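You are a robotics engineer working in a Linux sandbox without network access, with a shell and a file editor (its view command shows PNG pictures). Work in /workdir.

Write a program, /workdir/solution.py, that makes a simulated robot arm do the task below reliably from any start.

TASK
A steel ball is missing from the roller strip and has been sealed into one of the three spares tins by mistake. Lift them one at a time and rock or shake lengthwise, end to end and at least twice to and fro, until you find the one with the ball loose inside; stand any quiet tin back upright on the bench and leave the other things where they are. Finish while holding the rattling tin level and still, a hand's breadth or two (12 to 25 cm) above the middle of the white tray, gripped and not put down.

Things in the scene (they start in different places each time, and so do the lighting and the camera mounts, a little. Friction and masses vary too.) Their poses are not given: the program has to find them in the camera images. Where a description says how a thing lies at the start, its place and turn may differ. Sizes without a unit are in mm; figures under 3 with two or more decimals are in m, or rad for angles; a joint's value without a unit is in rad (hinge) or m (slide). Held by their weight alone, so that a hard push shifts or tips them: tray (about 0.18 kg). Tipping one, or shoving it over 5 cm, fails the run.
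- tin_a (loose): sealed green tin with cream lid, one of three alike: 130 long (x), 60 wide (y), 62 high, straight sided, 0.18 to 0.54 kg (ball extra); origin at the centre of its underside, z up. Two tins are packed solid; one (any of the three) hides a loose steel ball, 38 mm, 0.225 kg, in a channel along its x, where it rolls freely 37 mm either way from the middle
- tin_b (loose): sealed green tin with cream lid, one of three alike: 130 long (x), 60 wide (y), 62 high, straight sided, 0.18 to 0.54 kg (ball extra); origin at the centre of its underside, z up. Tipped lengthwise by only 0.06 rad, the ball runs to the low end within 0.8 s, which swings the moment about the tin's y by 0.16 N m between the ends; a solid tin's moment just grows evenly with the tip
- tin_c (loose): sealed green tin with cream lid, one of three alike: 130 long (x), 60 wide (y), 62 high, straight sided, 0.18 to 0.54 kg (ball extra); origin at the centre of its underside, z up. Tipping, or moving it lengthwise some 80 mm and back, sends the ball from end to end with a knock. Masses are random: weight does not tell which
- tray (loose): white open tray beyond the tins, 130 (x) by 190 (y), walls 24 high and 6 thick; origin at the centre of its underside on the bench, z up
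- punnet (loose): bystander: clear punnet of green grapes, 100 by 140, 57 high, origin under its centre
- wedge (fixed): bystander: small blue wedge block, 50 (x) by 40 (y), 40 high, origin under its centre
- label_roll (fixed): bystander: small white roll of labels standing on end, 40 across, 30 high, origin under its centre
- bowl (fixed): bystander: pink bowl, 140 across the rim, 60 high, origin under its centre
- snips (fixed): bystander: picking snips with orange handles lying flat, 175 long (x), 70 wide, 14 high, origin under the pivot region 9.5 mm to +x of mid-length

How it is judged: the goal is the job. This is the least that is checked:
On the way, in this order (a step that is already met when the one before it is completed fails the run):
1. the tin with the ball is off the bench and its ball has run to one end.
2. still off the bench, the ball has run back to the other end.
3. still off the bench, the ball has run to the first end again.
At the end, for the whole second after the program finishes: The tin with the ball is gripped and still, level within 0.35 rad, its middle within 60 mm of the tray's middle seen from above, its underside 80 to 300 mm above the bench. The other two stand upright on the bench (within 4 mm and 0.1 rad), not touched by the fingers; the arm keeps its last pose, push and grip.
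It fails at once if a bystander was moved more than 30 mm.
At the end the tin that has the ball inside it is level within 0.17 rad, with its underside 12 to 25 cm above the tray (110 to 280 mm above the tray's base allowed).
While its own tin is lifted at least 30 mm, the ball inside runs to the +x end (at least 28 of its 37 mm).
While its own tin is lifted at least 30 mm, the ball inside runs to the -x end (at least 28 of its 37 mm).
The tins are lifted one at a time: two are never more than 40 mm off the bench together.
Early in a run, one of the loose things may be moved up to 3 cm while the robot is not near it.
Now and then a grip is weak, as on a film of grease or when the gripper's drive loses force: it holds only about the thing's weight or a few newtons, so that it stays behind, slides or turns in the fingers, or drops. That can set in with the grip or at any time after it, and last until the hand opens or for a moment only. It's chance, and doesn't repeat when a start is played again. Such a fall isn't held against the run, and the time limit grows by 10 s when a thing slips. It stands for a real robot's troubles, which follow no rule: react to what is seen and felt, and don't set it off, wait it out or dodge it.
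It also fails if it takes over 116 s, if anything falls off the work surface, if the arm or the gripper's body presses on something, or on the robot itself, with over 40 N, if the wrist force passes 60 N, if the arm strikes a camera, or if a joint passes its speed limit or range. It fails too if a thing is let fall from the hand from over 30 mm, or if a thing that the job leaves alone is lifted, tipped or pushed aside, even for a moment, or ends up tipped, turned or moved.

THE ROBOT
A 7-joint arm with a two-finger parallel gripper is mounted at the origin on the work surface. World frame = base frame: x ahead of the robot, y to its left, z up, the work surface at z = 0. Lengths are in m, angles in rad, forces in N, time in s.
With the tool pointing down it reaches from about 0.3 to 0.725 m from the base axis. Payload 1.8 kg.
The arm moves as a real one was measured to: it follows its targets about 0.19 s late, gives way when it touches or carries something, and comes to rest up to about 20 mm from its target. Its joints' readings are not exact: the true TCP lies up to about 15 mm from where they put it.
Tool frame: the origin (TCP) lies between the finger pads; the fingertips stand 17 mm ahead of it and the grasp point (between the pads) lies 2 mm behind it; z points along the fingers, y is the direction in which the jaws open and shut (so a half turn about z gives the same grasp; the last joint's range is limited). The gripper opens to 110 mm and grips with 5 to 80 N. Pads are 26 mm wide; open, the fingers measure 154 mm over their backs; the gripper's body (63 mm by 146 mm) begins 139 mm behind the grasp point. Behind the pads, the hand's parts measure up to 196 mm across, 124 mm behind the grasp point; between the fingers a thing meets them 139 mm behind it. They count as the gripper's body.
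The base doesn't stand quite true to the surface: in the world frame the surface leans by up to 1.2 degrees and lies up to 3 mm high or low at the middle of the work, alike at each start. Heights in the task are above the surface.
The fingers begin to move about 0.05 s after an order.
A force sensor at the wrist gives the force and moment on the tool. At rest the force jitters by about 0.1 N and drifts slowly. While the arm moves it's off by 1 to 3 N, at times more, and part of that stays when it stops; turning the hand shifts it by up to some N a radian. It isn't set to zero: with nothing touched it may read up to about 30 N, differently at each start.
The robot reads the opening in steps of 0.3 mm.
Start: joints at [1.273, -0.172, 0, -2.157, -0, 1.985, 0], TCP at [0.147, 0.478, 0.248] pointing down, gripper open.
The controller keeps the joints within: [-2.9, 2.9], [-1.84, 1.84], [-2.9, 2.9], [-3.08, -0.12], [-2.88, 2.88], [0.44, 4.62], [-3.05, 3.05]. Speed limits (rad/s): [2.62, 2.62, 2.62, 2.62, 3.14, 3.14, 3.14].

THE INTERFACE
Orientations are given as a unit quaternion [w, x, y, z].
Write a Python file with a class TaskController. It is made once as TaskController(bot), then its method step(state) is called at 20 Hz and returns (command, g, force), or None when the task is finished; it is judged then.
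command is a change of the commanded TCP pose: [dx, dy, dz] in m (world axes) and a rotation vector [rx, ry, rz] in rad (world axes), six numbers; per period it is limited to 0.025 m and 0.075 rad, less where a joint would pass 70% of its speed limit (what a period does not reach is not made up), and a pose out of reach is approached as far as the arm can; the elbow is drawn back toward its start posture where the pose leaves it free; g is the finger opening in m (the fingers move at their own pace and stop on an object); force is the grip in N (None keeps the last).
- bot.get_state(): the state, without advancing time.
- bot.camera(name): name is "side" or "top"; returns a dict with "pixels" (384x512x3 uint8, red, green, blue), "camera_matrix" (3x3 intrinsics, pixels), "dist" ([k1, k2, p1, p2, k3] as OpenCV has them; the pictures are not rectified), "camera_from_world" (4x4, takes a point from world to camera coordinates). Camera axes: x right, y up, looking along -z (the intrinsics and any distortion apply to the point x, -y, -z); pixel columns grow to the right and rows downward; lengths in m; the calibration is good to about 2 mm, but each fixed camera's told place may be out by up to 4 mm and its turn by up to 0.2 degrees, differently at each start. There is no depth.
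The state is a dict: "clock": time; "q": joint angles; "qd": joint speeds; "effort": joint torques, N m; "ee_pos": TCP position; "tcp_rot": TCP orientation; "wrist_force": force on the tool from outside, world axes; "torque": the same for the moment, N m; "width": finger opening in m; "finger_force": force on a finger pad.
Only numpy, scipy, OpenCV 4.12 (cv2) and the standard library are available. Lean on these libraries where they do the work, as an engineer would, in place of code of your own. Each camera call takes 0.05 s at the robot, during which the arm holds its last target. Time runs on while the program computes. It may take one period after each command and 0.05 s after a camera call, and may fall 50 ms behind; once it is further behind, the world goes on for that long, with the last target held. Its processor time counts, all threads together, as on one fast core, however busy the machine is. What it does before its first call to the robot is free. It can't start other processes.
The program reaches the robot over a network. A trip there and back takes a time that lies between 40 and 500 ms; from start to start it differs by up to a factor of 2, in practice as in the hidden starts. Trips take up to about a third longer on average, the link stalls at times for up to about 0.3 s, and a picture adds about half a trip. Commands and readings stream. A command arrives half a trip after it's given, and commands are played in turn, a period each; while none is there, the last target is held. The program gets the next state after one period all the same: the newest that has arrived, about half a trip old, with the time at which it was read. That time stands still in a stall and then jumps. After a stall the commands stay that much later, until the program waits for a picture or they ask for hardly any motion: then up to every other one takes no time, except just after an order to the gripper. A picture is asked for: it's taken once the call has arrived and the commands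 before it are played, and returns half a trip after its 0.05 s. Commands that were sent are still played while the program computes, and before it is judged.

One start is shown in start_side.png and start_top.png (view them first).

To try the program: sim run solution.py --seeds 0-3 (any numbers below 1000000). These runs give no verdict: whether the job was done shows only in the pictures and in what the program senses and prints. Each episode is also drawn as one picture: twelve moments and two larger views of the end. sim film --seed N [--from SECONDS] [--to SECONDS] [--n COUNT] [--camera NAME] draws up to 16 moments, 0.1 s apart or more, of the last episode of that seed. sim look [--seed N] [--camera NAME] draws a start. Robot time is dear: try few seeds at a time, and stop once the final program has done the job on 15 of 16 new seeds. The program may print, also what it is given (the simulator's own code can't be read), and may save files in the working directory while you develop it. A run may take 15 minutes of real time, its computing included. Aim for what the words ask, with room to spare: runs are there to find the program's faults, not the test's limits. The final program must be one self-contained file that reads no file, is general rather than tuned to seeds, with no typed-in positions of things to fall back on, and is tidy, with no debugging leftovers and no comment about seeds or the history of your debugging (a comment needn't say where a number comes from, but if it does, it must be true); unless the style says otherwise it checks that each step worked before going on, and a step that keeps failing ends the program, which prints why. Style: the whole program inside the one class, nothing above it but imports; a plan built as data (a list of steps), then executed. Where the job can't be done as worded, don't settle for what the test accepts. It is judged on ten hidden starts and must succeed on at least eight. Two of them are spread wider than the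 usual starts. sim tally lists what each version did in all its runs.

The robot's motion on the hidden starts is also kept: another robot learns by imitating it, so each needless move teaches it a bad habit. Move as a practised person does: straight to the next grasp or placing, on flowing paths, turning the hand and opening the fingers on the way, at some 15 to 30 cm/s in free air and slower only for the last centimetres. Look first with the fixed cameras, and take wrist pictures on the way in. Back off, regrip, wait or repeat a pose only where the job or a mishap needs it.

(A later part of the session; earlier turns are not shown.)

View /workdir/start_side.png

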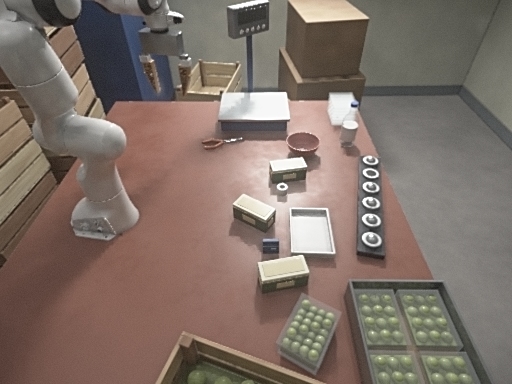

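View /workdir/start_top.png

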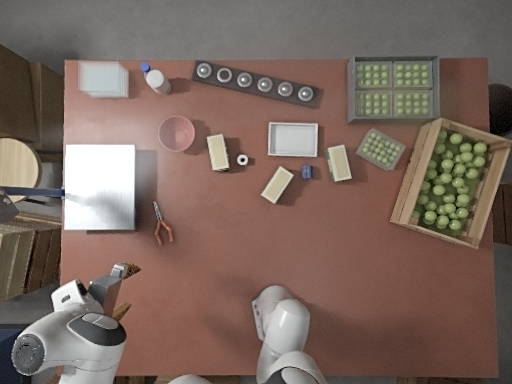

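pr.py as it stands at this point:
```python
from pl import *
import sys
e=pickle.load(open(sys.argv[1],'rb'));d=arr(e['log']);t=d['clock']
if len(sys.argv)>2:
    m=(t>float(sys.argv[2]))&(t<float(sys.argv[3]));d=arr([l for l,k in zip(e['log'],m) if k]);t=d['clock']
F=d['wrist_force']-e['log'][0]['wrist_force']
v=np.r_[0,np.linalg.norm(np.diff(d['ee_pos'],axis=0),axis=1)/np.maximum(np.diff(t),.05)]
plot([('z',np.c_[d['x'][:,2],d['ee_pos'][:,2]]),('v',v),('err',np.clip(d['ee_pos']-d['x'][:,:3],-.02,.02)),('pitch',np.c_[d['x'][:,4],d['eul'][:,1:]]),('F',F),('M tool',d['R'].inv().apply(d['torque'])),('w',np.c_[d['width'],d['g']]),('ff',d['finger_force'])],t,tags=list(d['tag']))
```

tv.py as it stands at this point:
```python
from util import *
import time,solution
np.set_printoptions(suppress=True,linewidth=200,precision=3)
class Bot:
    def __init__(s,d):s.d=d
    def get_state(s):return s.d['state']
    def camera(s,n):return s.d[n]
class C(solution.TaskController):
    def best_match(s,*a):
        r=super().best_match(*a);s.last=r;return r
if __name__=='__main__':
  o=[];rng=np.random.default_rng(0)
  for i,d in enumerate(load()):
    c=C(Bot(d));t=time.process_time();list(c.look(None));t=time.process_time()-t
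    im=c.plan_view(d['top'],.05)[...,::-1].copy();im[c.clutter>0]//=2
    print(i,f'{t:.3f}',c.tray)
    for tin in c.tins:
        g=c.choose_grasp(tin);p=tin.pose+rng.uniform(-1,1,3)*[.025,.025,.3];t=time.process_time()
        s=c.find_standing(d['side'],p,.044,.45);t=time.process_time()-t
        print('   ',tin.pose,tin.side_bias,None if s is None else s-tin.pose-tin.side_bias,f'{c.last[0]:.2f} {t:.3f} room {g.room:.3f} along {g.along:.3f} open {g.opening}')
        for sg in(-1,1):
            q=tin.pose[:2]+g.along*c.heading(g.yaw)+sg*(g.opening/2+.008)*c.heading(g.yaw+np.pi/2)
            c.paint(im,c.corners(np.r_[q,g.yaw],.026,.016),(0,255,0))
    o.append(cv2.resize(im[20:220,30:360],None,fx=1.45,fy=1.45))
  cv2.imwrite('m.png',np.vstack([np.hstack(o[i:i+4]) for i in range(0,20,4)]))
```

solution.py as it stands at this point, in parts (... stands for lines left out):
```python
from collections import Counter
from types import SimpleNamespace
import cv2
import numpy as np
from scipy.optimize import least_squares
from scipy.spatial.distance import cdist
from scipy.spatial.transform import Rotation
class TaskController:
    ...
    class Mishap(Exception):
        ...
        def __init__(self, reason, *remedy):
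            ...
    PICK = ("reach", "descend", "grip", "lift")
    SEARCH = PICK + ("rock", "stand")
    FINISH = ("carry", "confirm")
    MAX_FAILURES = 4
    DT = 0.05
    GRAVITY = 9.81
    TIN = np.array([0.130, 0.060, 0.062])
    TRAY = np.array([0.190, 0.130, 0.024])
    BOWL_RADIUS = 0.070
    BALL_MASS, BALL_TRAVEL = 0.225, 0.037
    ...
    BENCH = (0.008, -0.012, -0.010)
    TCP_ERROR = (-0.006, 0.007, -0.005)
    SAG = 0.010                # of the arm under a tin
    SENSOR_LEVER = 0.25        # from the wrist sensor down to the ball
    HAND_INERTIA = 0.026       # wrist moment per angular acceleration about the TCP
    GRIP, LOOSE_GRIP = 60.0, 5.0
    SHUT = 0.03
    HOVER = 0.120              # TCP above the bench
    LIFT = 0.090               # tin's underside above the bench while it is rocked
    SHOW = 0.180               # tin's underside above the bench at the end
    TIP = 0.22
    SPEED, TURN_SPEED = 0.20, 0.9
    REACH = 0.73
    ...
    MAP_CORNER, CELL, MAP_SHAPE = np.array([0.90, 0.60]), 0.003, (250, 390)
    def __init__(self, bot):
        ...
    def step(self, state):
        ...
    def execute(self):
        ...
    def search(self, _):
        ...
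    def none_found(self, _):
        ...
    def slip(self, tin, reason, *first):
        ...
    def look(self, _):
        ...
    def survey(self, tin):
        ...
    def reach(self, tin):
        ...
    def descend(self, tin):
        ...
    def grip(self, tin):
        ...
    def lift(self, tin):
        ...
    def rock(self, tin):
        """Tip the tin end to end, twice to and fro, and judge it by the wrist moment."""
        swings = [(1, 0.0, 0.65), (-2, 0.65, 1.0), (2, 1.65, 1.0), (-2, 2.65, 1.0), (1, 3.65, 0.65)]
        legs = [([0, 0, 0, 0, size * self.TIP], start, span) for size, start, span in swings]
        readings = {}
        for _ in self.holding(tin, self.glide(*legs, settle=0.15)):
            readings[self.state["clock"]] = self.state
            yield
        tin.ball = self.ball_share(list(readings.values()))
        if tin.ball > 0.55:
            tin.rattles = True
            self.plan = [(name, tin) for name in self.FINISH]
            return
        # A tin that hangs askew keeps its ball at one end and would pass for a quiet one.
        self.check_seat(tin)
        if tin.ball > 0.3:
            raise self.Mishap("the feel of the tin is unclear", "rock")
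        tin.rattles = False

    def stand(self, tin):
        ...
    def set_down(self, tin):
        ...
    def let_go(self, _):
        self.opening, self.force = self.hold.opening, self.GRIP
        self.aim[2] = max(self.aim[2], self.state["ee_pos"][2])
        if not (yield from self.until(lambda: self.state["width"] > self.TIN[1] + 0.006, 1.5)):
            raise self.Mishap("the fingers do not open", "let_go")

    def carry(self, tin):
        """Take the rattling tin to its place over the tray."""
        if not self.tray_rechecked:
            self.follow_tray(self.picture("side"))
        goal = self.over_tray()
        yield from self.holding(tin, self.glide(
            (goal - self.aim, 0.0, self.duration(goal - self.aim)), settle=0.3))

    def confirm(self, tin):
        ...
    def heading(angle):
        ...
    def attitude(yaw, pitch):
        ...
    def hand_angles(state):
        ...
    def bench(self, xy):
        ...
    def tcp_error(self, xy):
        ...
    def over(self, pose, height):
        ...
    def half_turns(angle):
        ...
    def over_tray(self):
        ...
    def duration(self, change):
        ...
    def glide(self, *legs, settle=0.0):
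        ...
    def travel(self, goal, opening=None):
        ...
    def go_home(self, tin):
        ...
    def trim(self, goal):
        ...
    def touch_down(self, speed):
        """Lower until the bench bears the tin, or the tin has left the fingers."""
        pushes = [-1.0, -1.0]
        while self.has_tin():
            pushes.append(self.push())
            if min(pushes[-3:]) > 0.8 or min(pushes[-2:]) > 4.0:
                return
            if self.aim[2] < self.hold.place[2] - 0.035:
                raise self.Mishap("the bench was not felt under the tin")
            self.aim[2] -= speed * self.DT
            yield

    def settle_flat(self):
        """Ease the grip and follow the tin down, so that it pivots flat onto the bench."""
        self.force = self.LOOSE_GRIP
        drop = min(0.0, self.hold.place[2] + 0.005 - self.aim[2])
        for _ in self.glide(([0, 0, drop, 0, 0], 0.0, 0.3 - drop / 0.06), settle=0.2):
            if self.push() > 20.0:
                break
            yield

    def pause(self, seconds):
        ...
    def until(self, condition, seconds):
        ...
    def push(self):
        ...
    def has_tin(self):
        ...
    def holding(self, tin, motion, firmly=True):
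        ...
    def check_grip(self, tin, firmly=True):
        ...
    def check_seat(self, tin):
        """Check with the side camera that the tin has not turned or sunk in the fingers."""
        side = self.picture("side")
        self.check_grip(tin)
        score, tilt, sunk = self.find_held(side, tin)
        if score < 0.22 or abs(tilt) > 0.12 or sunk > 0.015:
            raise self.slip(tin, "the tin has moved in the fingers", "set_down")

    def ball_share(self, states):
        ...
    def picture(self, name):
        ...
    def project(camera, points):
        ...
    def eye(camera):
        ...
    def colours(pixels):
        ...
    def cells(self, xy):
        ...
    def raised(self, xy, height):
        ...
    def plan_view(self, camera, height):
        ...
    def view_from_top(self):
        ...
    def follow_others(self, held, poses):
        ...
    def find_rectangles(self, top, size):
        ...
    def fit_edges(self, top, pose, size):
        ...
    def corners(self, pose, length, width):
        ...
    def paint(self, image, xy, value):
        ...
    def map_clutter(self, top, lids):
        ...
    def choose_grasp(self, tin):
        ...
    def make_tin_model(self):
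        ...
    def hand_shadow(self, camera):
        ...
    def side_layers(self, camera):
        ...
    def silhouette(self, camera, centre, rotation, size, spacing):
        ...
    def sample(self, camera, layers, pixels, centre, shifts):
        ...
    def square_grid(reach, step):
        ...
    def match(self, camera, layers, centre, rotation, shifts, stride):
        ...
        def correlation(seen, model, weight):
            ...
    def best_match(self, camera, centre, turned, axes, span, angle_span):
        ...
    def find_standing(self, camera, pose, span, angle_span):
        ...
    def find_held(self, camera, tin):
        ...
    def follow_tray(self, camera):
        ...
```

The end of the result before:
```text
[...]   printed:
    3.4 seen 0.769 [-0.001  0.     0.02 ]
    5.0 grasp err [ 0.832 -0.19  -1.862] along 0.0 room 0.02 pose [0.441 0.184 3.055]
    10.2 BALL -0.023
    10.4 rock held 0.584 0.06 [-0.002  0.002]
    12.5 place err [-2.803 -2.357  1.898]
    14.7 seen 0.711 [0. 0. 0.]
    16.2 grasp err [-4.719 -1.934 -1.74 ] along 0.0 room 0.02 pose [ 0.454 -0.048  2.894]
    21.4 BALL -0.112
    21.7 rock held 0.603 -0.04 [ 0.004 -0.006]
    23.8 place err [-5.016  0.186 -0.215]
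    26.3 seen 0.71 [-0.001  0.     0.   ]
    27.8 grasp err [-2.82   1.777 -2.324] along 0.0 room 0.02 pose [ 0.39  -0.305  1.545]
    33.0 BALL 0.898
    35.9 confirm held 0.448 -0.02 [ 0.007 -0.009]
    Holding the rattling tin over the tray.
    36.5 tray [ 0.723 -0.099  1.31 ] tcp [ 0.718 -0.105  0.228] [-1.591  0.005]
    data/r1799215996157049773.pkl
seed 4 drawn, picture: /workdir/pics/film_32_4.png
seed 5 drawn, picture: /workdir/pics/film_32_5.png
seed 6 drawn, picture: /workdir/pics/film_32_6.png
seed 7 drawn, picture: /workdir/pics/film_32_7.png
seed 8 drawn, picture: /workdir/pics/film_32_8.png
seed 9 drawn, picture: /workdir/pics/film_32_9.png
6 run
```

```bash
cd /workdir; sed -i 's/tin.ball > 0.55/tin.ball > 0.45/; s/tin.ball > 0.3:/tin.ball > 0.22:/' solution.py
cat > fault.py <<'E'
    n=0;over=False
    def active(s):
        return not s.over and s.n>=AFTER
    def inject(s):
        if s.tag==TAG or s.n: s.n+=1
        if MODE=='shift' and s.tag=='look' and 0: pass
        if s.n>AFTER and s.opening>.05 and MODE!='shift': s.over=True
        if MODE=='grease' and s.active() and s.state['finger_force']>1: s.state['finger_force']=59.
    def search(s,t):
        if MODE=='shift' or SHIFT:
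            for u in s.tins: u.pose=u.pose+[.018,-.022,.15]
        return super().search(t)
    def tamper(s,r):
        if s.active():
            if MODE=='drop' and s.n<AFTER+7: return r[0],.061,r[2]
            if MODE in('grease','weak'): return r[0],r[1],5.
        return r
E
mk(){ (cat solution.py logger.py fault.py; echo "MODE,TAG,AFTER,SHIFT='$2','$3',$4,$5") > f_$1.py; }
mk a drop rock 40 1; mk b drop carry 28 0; mk c grease lift 1 0; mk d weak rock 30 0
sim run f_a.py --seeds 3; sim run f_b.py --seeds 1;  sim run f_c.py --seeds 5; sim run f_d.py --seeds 0
```

```text
seed 3: stopped at 0.78 s: the program stopped with an error, or used up its computing time (0.78 s)
  peaks (forces smoothed over 0.04 s; joint_speed as a share of its limit): {'wrist_N': 0.05, 'joint_speed': 0.0}
  printed:
    Traceback (most recent call last):
      File "/workdir/f_a.py", line 747, in step
        r=super().step(st);s.log.append(dict(st,x=s.aim.copy(),tag=s.tag,g=s.opening))
      File "/workdir/f_a.py", line 73, in step
        if next(self.runner, "finished") == "finished":
           ~~~~^^^^^^^^^^^^^^^^^^^^^^^^^
      File "/workdir/f_a.py", line 87, in execute
        yield from getattr(self, name)(tin) or ()
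      File "/workdir/f_a.py", line 727, in w
        s.tag=n;s.tin=t;yield from f(t)
                        ^^^^^^^^^^^^^^^
      File "/workdir/f_a.py", line 149, in reach
        yield from self.travel(self.over(tin.pose, self.HOVER), self.hold.opening)
                               ~~~~~~~~~^^^^^^^^^^^^^^^^^^^^^^
    TypeError: 'bool' object is not callable
1 run
seed 1: stopped at 0.84 s: the program stopped with an error, or used up its computing time (0.84 s)
  peaks (forces smoothed over 0.04 s; joint_speed as a share of its limit): {'wrist_N': 0.05, 'joint_speed': 0.0}
  printed:
    Traceback (most recent call last):
      File "/workdir/f_b.py", line 747, in step
        r=super().step(st);s.log.append(dict(st,x=s.aim.copy(),tag=s.tag,g=s.opening))
      File "/workdir/f_b.py", line 73, in step
        if next(self.runner, "finished") == "finished":
           ~~~~^^^^^^^^^^^^^^^^^^^^^^^^^
      File "/workdir/f_b.py", line 87, in execute
        yield from getattr(self, name)(tin) or ()
      File "/workdir/f_b.py", line 727, in w
        s.tag=n;s.tin=t;yield from f(t)
                        ^^^^^^^^^^^^^^^
      File "/workdir/f_b.py", line 149, in reach
        yield from self.travel(self.over(tin.pose, self.HOVER), self.hold.opening)
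                               ~~~~~~~~~^^^^^^^^^^^^^^^^^^^^^^
    TypeError: 'bool' object is not callable
1 run
seed 5: stopped at 0.57 s: the program stopped with an error, or used up its computing time (0.57 s)
  peaks (forces smoothed over 0.04 s; joint_speed as a share of its limit): {'wrist_N': 0.05, 'joint_speed': 0.0}
  printed:
    Traceback (most recent call last):
      File "/workdir/f_c.py", line 747, in step
        r=super().step(st);s.log.append(dict(st,x=s.aim.copy(),tag=s.tag,g=s.opening))
      File "/workdir/f_c.py", line 73, in step
        if next(self.runner, "finished") == "finished":
           ~~~~^^^^^^^^^^^^^^^^^^^^^^^^^
      File "/workdir/f_c.py", line 87, in execute
        yield from getattr(self, name)(tin) or ()
      File "/workdir/f_c.py", line 727, in w
        s.tag=n;s.tin=t;yield from f(t)
                        ^^^^^^^^^^^^^^^
      File "/workdir/f_c.py", line 149, in reach
        yield from self.travel(self.over(tin.pose, self.HOVER), self.hold.opening)
                               ~~~~~~~~~^^^^^^^^^^^^^^^^^^^^^^
    TypeError: 'bool' object is not callable
1 run
seed 0: stopped at 0.74 s: the program stopped with an error, or used up its computing time (0.74 s)
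  peaks (forces smoothed over 0.04 s; joint_speed as a share of its limit): {'wrist_N': 0.05, 'joint_speed': 0.0}
  printed:
    Traceback (most recent call last):
      File "/workdir/f_d.py", line 747, in step
        r=super().step(st);s.log.append(dict(st,x=s.aim.copy(),tag=s.tag,g=s.opening))
      File "/workdir/f_d.py", line 73, in step
        if next(self.runner, "finished") == "finished":
           ~~~~^^^^^^^^^^^^^^^^^^^^^^^^^
      File "/workdir/f_d.py", line 87, in execute
        yield from getattr(self, name)(tin) or ()
      File "/workdir/f_d.py", line 727, in w
        s.tag=n;s.tin=t;yield from f(t)
                        ^^^^^^^^^^^^^^^
      File "/workdir/f_d.py", line 149, in reach
        yield from self.travel(self.over(tin.pose, self.HOVER), self.hold.opening)
                               ~~~~~~~~~^^^^^^^^^^^^^^^^^^^^^^
    TypeError: 'bool' object is not callable
1 run
```

```bash
cd /workdir; sed -i 's/over=False/spent=False/; s/s\.over/s.spent/g' fault.py
cat > mk.sh <<'E'
(cat solution.py logger.py fault.py; echo "MODE,TAG,AFTER,SHIFT='$2','$3',$4,$5") > f_$1.py; sim run f_$1.py --seeds $6
E
sh mk.sh a drop rock 40 1 3; sh mk.sh b drop carry 28 0 1; sh mk.sh c grease lift 1 0 5; sh mk.sh d weak rock 30 0 0
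```

```text
seed 3: ran (28.29 s, 0.31 s of it while the program computed)
  peaks (forces smoothed over 0.04 s; joint_speed as a share of its limit): {'wrist_N': 12.61, 'joint_speed': 0.34}
  printed:
    3.9 seen 0.625 [-0.017  0.022 -0.17 ]
    6.1 grasp err [-7.901 -3.017 -2.18 ] along 0.0 room 0.02 pose [0.502 0.289 0.366]
    'rock' failed: the grip has gone weak; next: set_down, reach, descend, grip, lift, rock, stand.
    'set_down' failed: the tin left the fingers; next: reach, descend, grip, lift, rock, stand.
    10.5 seen 0.738 [ 0.003 -0.011 -0.24 ]
    12.7 grasp err [-0.924 -3.786 -2.208] along 0.0 room 0.02 pose [0.505 0.278 0.126]
    'lift' failed: the grip has gone weak; next: set_down, reach, descend, grip, lift, rock, stand.
    14.4 place err [ 3.751  1.23  -7.507]
    15.7 seen 0.755 [ 0.001 -0.006 -0.   ]
    17.8 grasp err [-7.499 -4.461 -2.232] along -0.005 room 0.02 pose [0.506 0.272 0.126]
    23.0 BALL 0.86
    25.9 confirm held 0.668 -0.06 [ 0.009 -0.003]
    Holding the rattling tin over the tray.
    26.9 tray [ 0.727 -0.031  1.303] tcp [ 0.725 -0.039  0.231] [0.116 0.006]
    data/r1799216068034615068.pkl
seed 3 drawn, picture: /workdir/pics/film_37_3.png
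1 run
seed 1: ran (28.17 s, 0.09 s of it while the program computed)
  peaks (forces smoothed over 0.04 s; joint_speed as a share of its limit): {'wrist_N': 8.62, 'joint_speed': 0.32}
  printed:
    3.6 seen 0.82 [ 0.     0.001 -0.02 ]
    5.3 grasp err [ 1.774  0.029 -2.612] along 0.0 room 0.02 pose [0.484 0.297 0.138]
    10.5 BALL 0.856
    'carry' failed: the grip has gone weak; next: set_down, reach, descend, grip, lift, carry, confirm.
    'set_down' failed: the tin fell on the way; next: survey, reach, descend, grip, lift, carry, confirm.
    'survey' failed: the tin is not to be seen standing upright; next: survey.
    'survey' failed: the tin is not to be seen standing upright; next: survey.
    'survey' failed: the tin is not to be seen standing upright; next: survey.
    Giving up at 'survey': the tin is not to be seen standing upright.
    26.8 tray [0.739 0.007 1.57 ] tcp [ 0.339 -0.222  0.199] [0.128 0.01 ]
    data/r1799216105894537420.pkl
seed 1 drawn, picture: /workdir/pics/film_38_1.png
1 run
seed 5: ran (25.91 s, 0.23 s of it while the program computed)
  peaks (forces smoothed over 0.04 s; joint_speed as a share of its limit): {'wrist_N': 10.65, 'joint_speed': 0.24}
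  printed:
    2.8 seen 0.728 [0.    0.001 0.09 ]
    4.3 grasp err [ 1.738 -0.881 -1.807] along 0.0 room 0.02 pose [0.354 0.342 3.032]
    9.5 BALL 0.226
    'rock' failed: the grip has gone weak; next: set_down, reach, descend, grip, lift, rock, stand.
    12.3 place err [ 0.876  0.267 -5.574]
    13.5 seen 0.745 [-0.001 -0.005  0.09 ]
    15.0 grasp err [-3.154 -3.463 -1.839] along 0.0 room 0.02 pose [0.354 0.342 3.032]
    20.2 BALL 0.71
    23.8 confirm held 0.639 0.0 [0.005 0.   ]
    Holding the rattling tin over the tray.
    24.5 tray [ 0.658 -0.095  1.76 ] tcp [ 0.659 -0.102  0.228] [-0.119  0.005]
    data/r1799216136400058472.pkl
seed 5 drawn, picture: /workdir/pics/film_39_5.png
1 run
seed 0: ran (36.43 s, 0.51 s of it while the program computed)
  peaks (forces smoothed over 0.04 s; joint_speed as a share of its limit): {'wrist_N': 10.32, 'joint_speed': 0.43}
  printed:
    3.8 seen 0.748 [ 0.  0. -0.]
    5.5 grasp err [-3.021 -0.517 -2.797] along 0.0 room 0.02 pose [0.559 0.359 0.713]
    'rock' failed: the grip has gone weak; next: set_down, reach, descend, grip, lift, rock, stand.
    11.1 place err [-4.474 -1.01  -9.614]
    12.4 seen 0.742 [-0.007  0.    -0.   ]
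    14.5 grasp err [-7.022 -4.454 -2.45 ] along 0.0 room 0.02 pose [0.552 0.359 0.713]
    19.7 BALL -0.164
    20.1 rock held 0.633 -0.02 [ 0.004 -0.007]
    22.4 place err [-4.695 -2.545 -1.1  ]
    25.3 seen 0.678 [0.001 0.    0.   ]
    26.9 grasp err [-4.774  0.663 -2.449] along -0.035 room 0.017 pose [ 0.578 -0.005  2.429]
    32.1 BALL 0.795
    34.1 confirm held 0.728 0.0 [ 0.008 -0.005]
    Holding the rattling tin over the tray.
    35.0 tray [0.677 0.114 1.924] tcp [0.654 0.13  0.227] [-0.702  0.003]
    data/r1799216171008277325.pkl
seed 0 drawn, picture: /workdir/pics/film_40_0.png
1 run
```

```bash
cd /workdir; sim film --seed 1 --from 12.4 --to 14.2 --n 12 --camera side; python3 pr.py data/r1799216068034615068.pkl 3 19
```

View /workdir/pics/film_38_1.png

View /workdir/m.png

```text
picture: /workdir/pics/part_0_1.png
```

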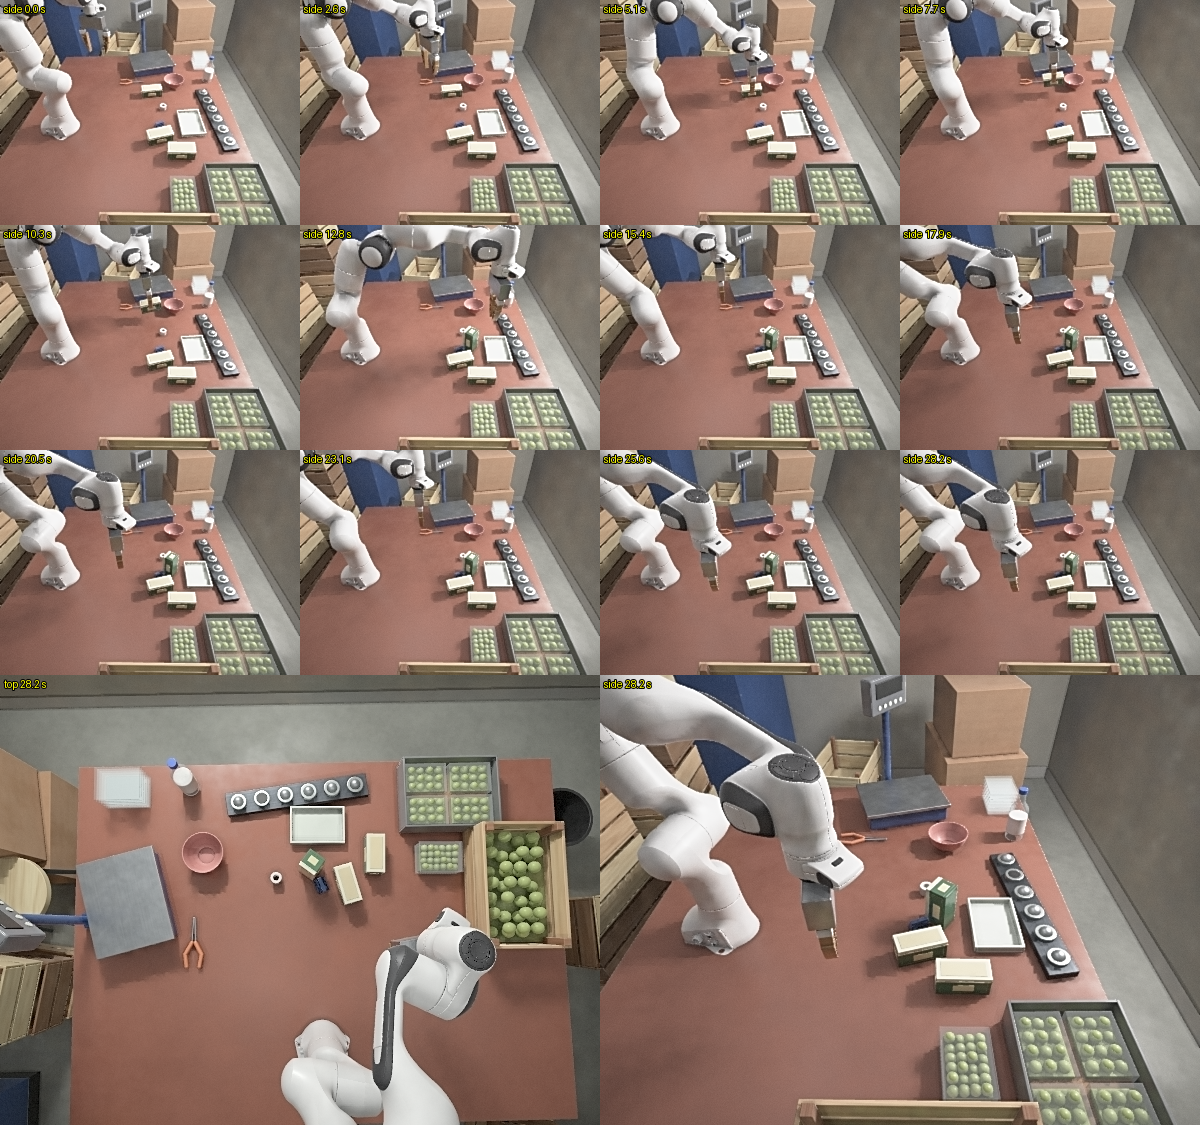

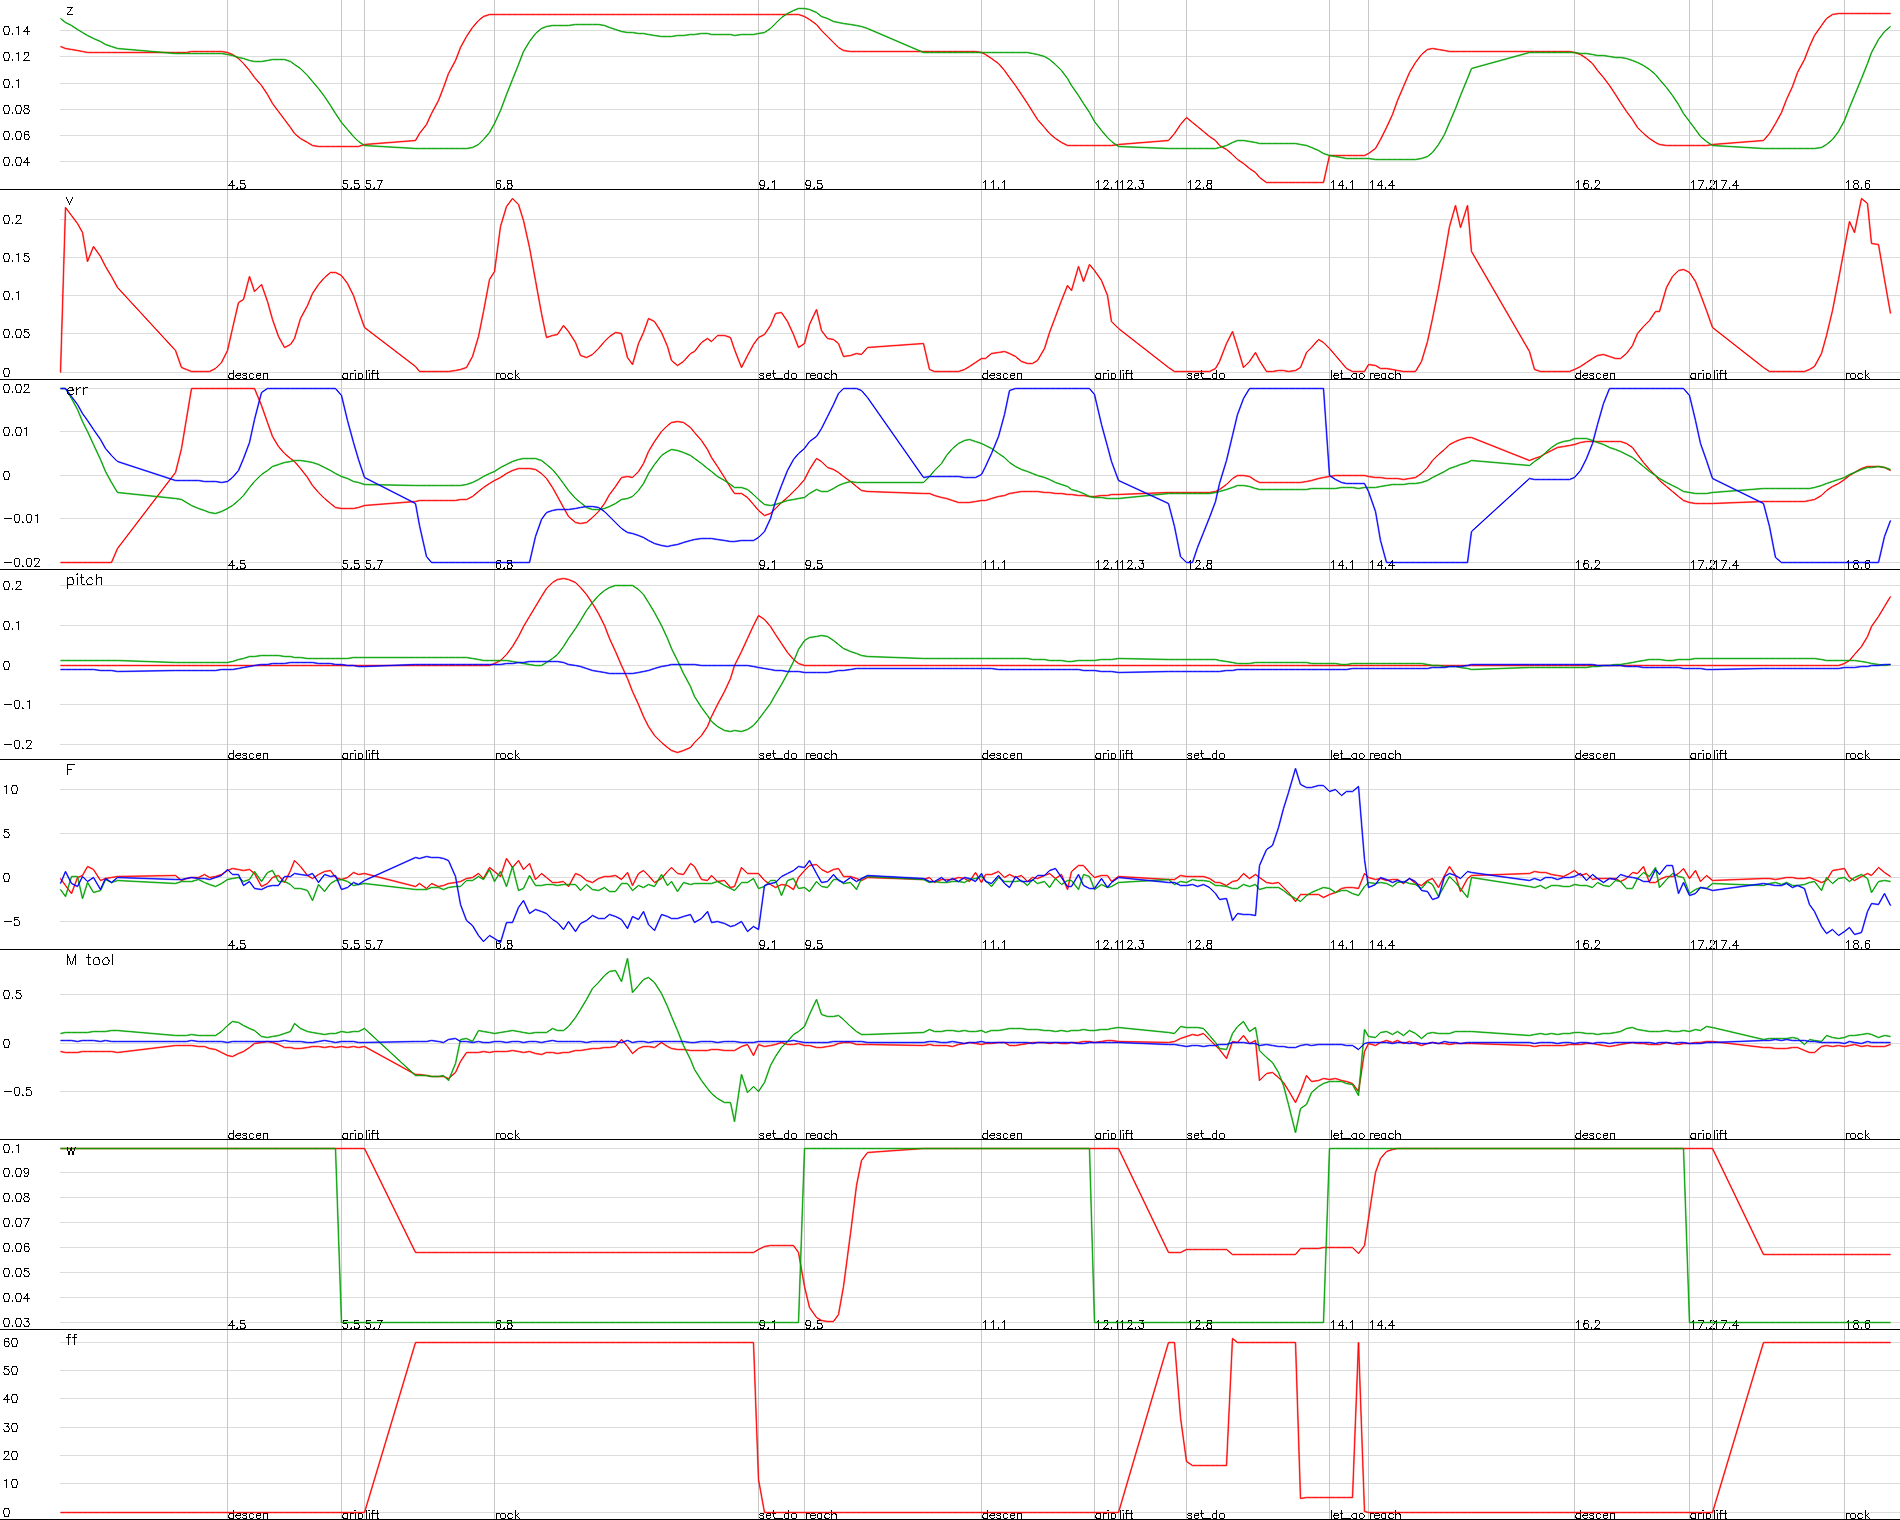

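```bash
cd /workdir; python3 - <<'E'
s=open('solution.py').read()
def rep(a,b):
    global s
    assert s.count(a)==1,(s.count(a),a);s=s.replace(a,b)
def span(a,b,new):
    global s
    i=s.index(a);j=s.index(b,i);s=s[:i]+new+s[j:]
rep('''            yield from self.travel(self.over(tin.pose, self.HOVER), self.hold.opening)

''','''            yield from self.travel(self.over(tin.pose, self.HOVER), self.hold.opening)
            yield from self.pause(0.4)

''')
rep('''its place over the tray."""
''','''its place over the tray, wherever that stands now."""
        self.view_from_top()
''')
rep("sunk > 0.015","sunk > 0.018")
span("        pushes = [-1.0","    def settle_flat",'''        lowest = self.hold.place[2] - 0.02
        pushes = [-1.0, -1.0]
        for _ in self.pause((self.aim[2] - lowest) / speed + 0.8):
            pushes.append(self.push())
            if min(pushes[-3:]) > 0.8 or min(pushes[-2:]) > 4.0 or not self.has_tin():
                return
            self.aim[2] = max(lowest, self.aim[2] - speed * self.DT)
            yield
        if self.state["ee_pos"][2] < lowest:
            raise self.Mishap("the bench was not felt under the tin")

''')
rep('''        self.opening, self.force = self.hold.opening, self.GRIP
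''','''        self.opening = self.hold.opening
''')
open('solution.py','w').write(s)
f=open('fault.py').read()
f+='''    def check_grip(s,t,firmly=True):
        if MODE=='grease' and s.active() and s.state['finger_force']>1: s.state['finger_force']=59.
        super().check_grip(t,firmly)
'''
open('fault.py','w').write(f)
E
mkdir -p tops; for s in $(seq 500 559); do f=$(sim look --seed $s --camera top | cut -d' ' -f2); mv $f tops/$s.png; done
cat > t7.py <<'E'
from tv import *
d=load()[0];o=[];R=[]
for f in sorted(glob.glob('tops/*')):
    cam=dict(d['top'],pixels=cv2.imread(f)[...,::-1].copy());c=C(Bot(dict(d,top=cam)))
    n=len(c.find_rectangles(cam,c.TRAY));L=c.view_from_top()
    if n!=1 or len(L)!=3:print(f,n,len(L));o.append(cam['pixels'][...,::-1]);continue
    from types import SimpleNamespace as NS
    c.tins=[NS(pose=p) for p in L];R+=[c.choose_grasp(t).room for t in c.tins]
print(np.sort(R)[:20])
if o:cv2.imwrite('m.png',np.hstack(o[:4]))
E
python3 t7.py; sh mk.sh c grease lift 1 0 3; sh mk.sh e grease carry 1 0 5
```

```text
tops/527.png 1 4
[-0.002  0.006  0.008  0.008  0.009  0.01   0.011  0.011  0.014  0.016  0.016  0.017  0.017  0.017  0.017  0.017  0.017  0.017  0.017  0.017]
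seed 3: ran (16.18 s, 0.15 s of it while the program computed)
  peaks (forces smoothed over 0.04 s; joint_speed as a share of its limit): {'wrist_N': 6.49, 'joint_speed': 0.35}
  printed:
    3.7 seen 0.658 [ 0.    0.   -0.02]
    5.2 grasp err [ 1.383  0.65  -2.53 ] along 0.0 room 0.02 pose [0.501 0.289 0.386]
    10.4 BALL 0.682
    13.8 confirm held 0.611 -0.04 [-0.001 -0.001]
    Holding the rattling tin over the tray.
    14.8 tray [ 0.727 -0.031  1.302] tcp [ 0.727 -0.038  0.231] [0.377 0.007]
    data/r1799216450383492880.pkl
seed 3 drawn, picture: /workdir/pics/film_41_3.png
1 run
seed 5: ran (29.61 s, 0.11 s of it while the program computed)
  peaks (forces smoothed over 0.04 s; joint_speed as a share of its limit): {'wrist_N': 10.69, 'joint_speed': 0.24}
  printed:
    2.7 seen 0.729 [0.   0.   0.09]
    4.2 grasp err [ 1.743 -0.879 -1.806] along 0.0 room 0.02 pose [0.354 0.342 3.032]
    9.4 BALL 0.784
    13.3 confirm held 0.459 -0.3 [0.007 0.002]
    'confirm' failed: the tin has moved in the fingers; next: set_down, reach, descend, grip, lift, carry, confirm.
    19.4 place err [-2.151 -3.362 -4.864]
    20.5 seen 0.759 [-0.003 -0.007  0.09 ]
    22.9 grasp err [-5.119 -3.042 -1.759] along 0.0 room 0.02 pose [0.351 0.335 3.122]
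    27.5 confirm held 0.478 -0.06 [0.007 0.   ]
    Holding the rattling tin over the tray.
    28.2 tray [ 0.658 -0.095  1.761] tcp [ 0.659 -0.102  0.228] [-0.029  0.006]
    data/r1799216501258540823.pkl
seed 5 drawn, picture: /workdir/pics/film_42_5.png
1 run
```

```bash
cd /workdir; cat > t8.py <<'E'
from tv import *
from types import SimpleNamespace as NS
d=load()[0];o=[]
for f in sorted(glob.glob('tops/*')):
    cam=dict(d['top'],pixels=cv2.imread(f)[...,::-1].copy());c=C(Bot(dict(d,top=cam)))
    L=c.view_from_top();c.tins=[NS(pose=p) for p in L];G=[c.choose_grasp(t) for t in c.tins]
    if len(L)!=3 or min(g.room for g in G)<.009:
        print(f,np.array(L));im=c.plan_view(cam,.05)[...,::-1].copy();im[c.clutter>0]//=2
        for t,g in zip(c.tins,G):
          for sg in(-1,1):
            q=t.pose[:2]+g.along*c.heading(g.yaw)+sg*(g.opening/2+.008)*c.heading(g.yaw+np.pi/2)
            c.paint(im,c.corners(np.r_[q,g.yaw],.026,.016),(0,255,0))
        o.append(cv2.resize(im,None,fx=2,fy=2))
o+=[o[0]*0]*(len(o)%2);cv2.imwrite('m.png',np.vstack([np.hstack(o[i:i+2]) for i in range(0,len(o),2)]))
E
python3 t8.py
```

View /workdir/m.png

View /workdir/pics/film_42_5.png

```text
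tops/527.png [[ 0.471 -0.158  1.21 ]
 [ 0.48   0.288  2.474]
 [ 0.498  0.077  3.173]
 [ 0.833  0.243  1.723]]
tops/530.png [[ 0.472  0.112  2.779]
 [ 0.562 -0.28   0.09 ]
 [ 0.581  0.266  2.722]]
tops/544.png [[ 0.422 -0.14   2.087]
 [ 0.487 -0.257  0.631]
 [ 0.53   0.206  0.595]]
tops/559.png [[ 0.344 -0.328  3.056]
 [ 0.398  0.128  0.213]
 [ 0.521 -0.015  2.693]]
```

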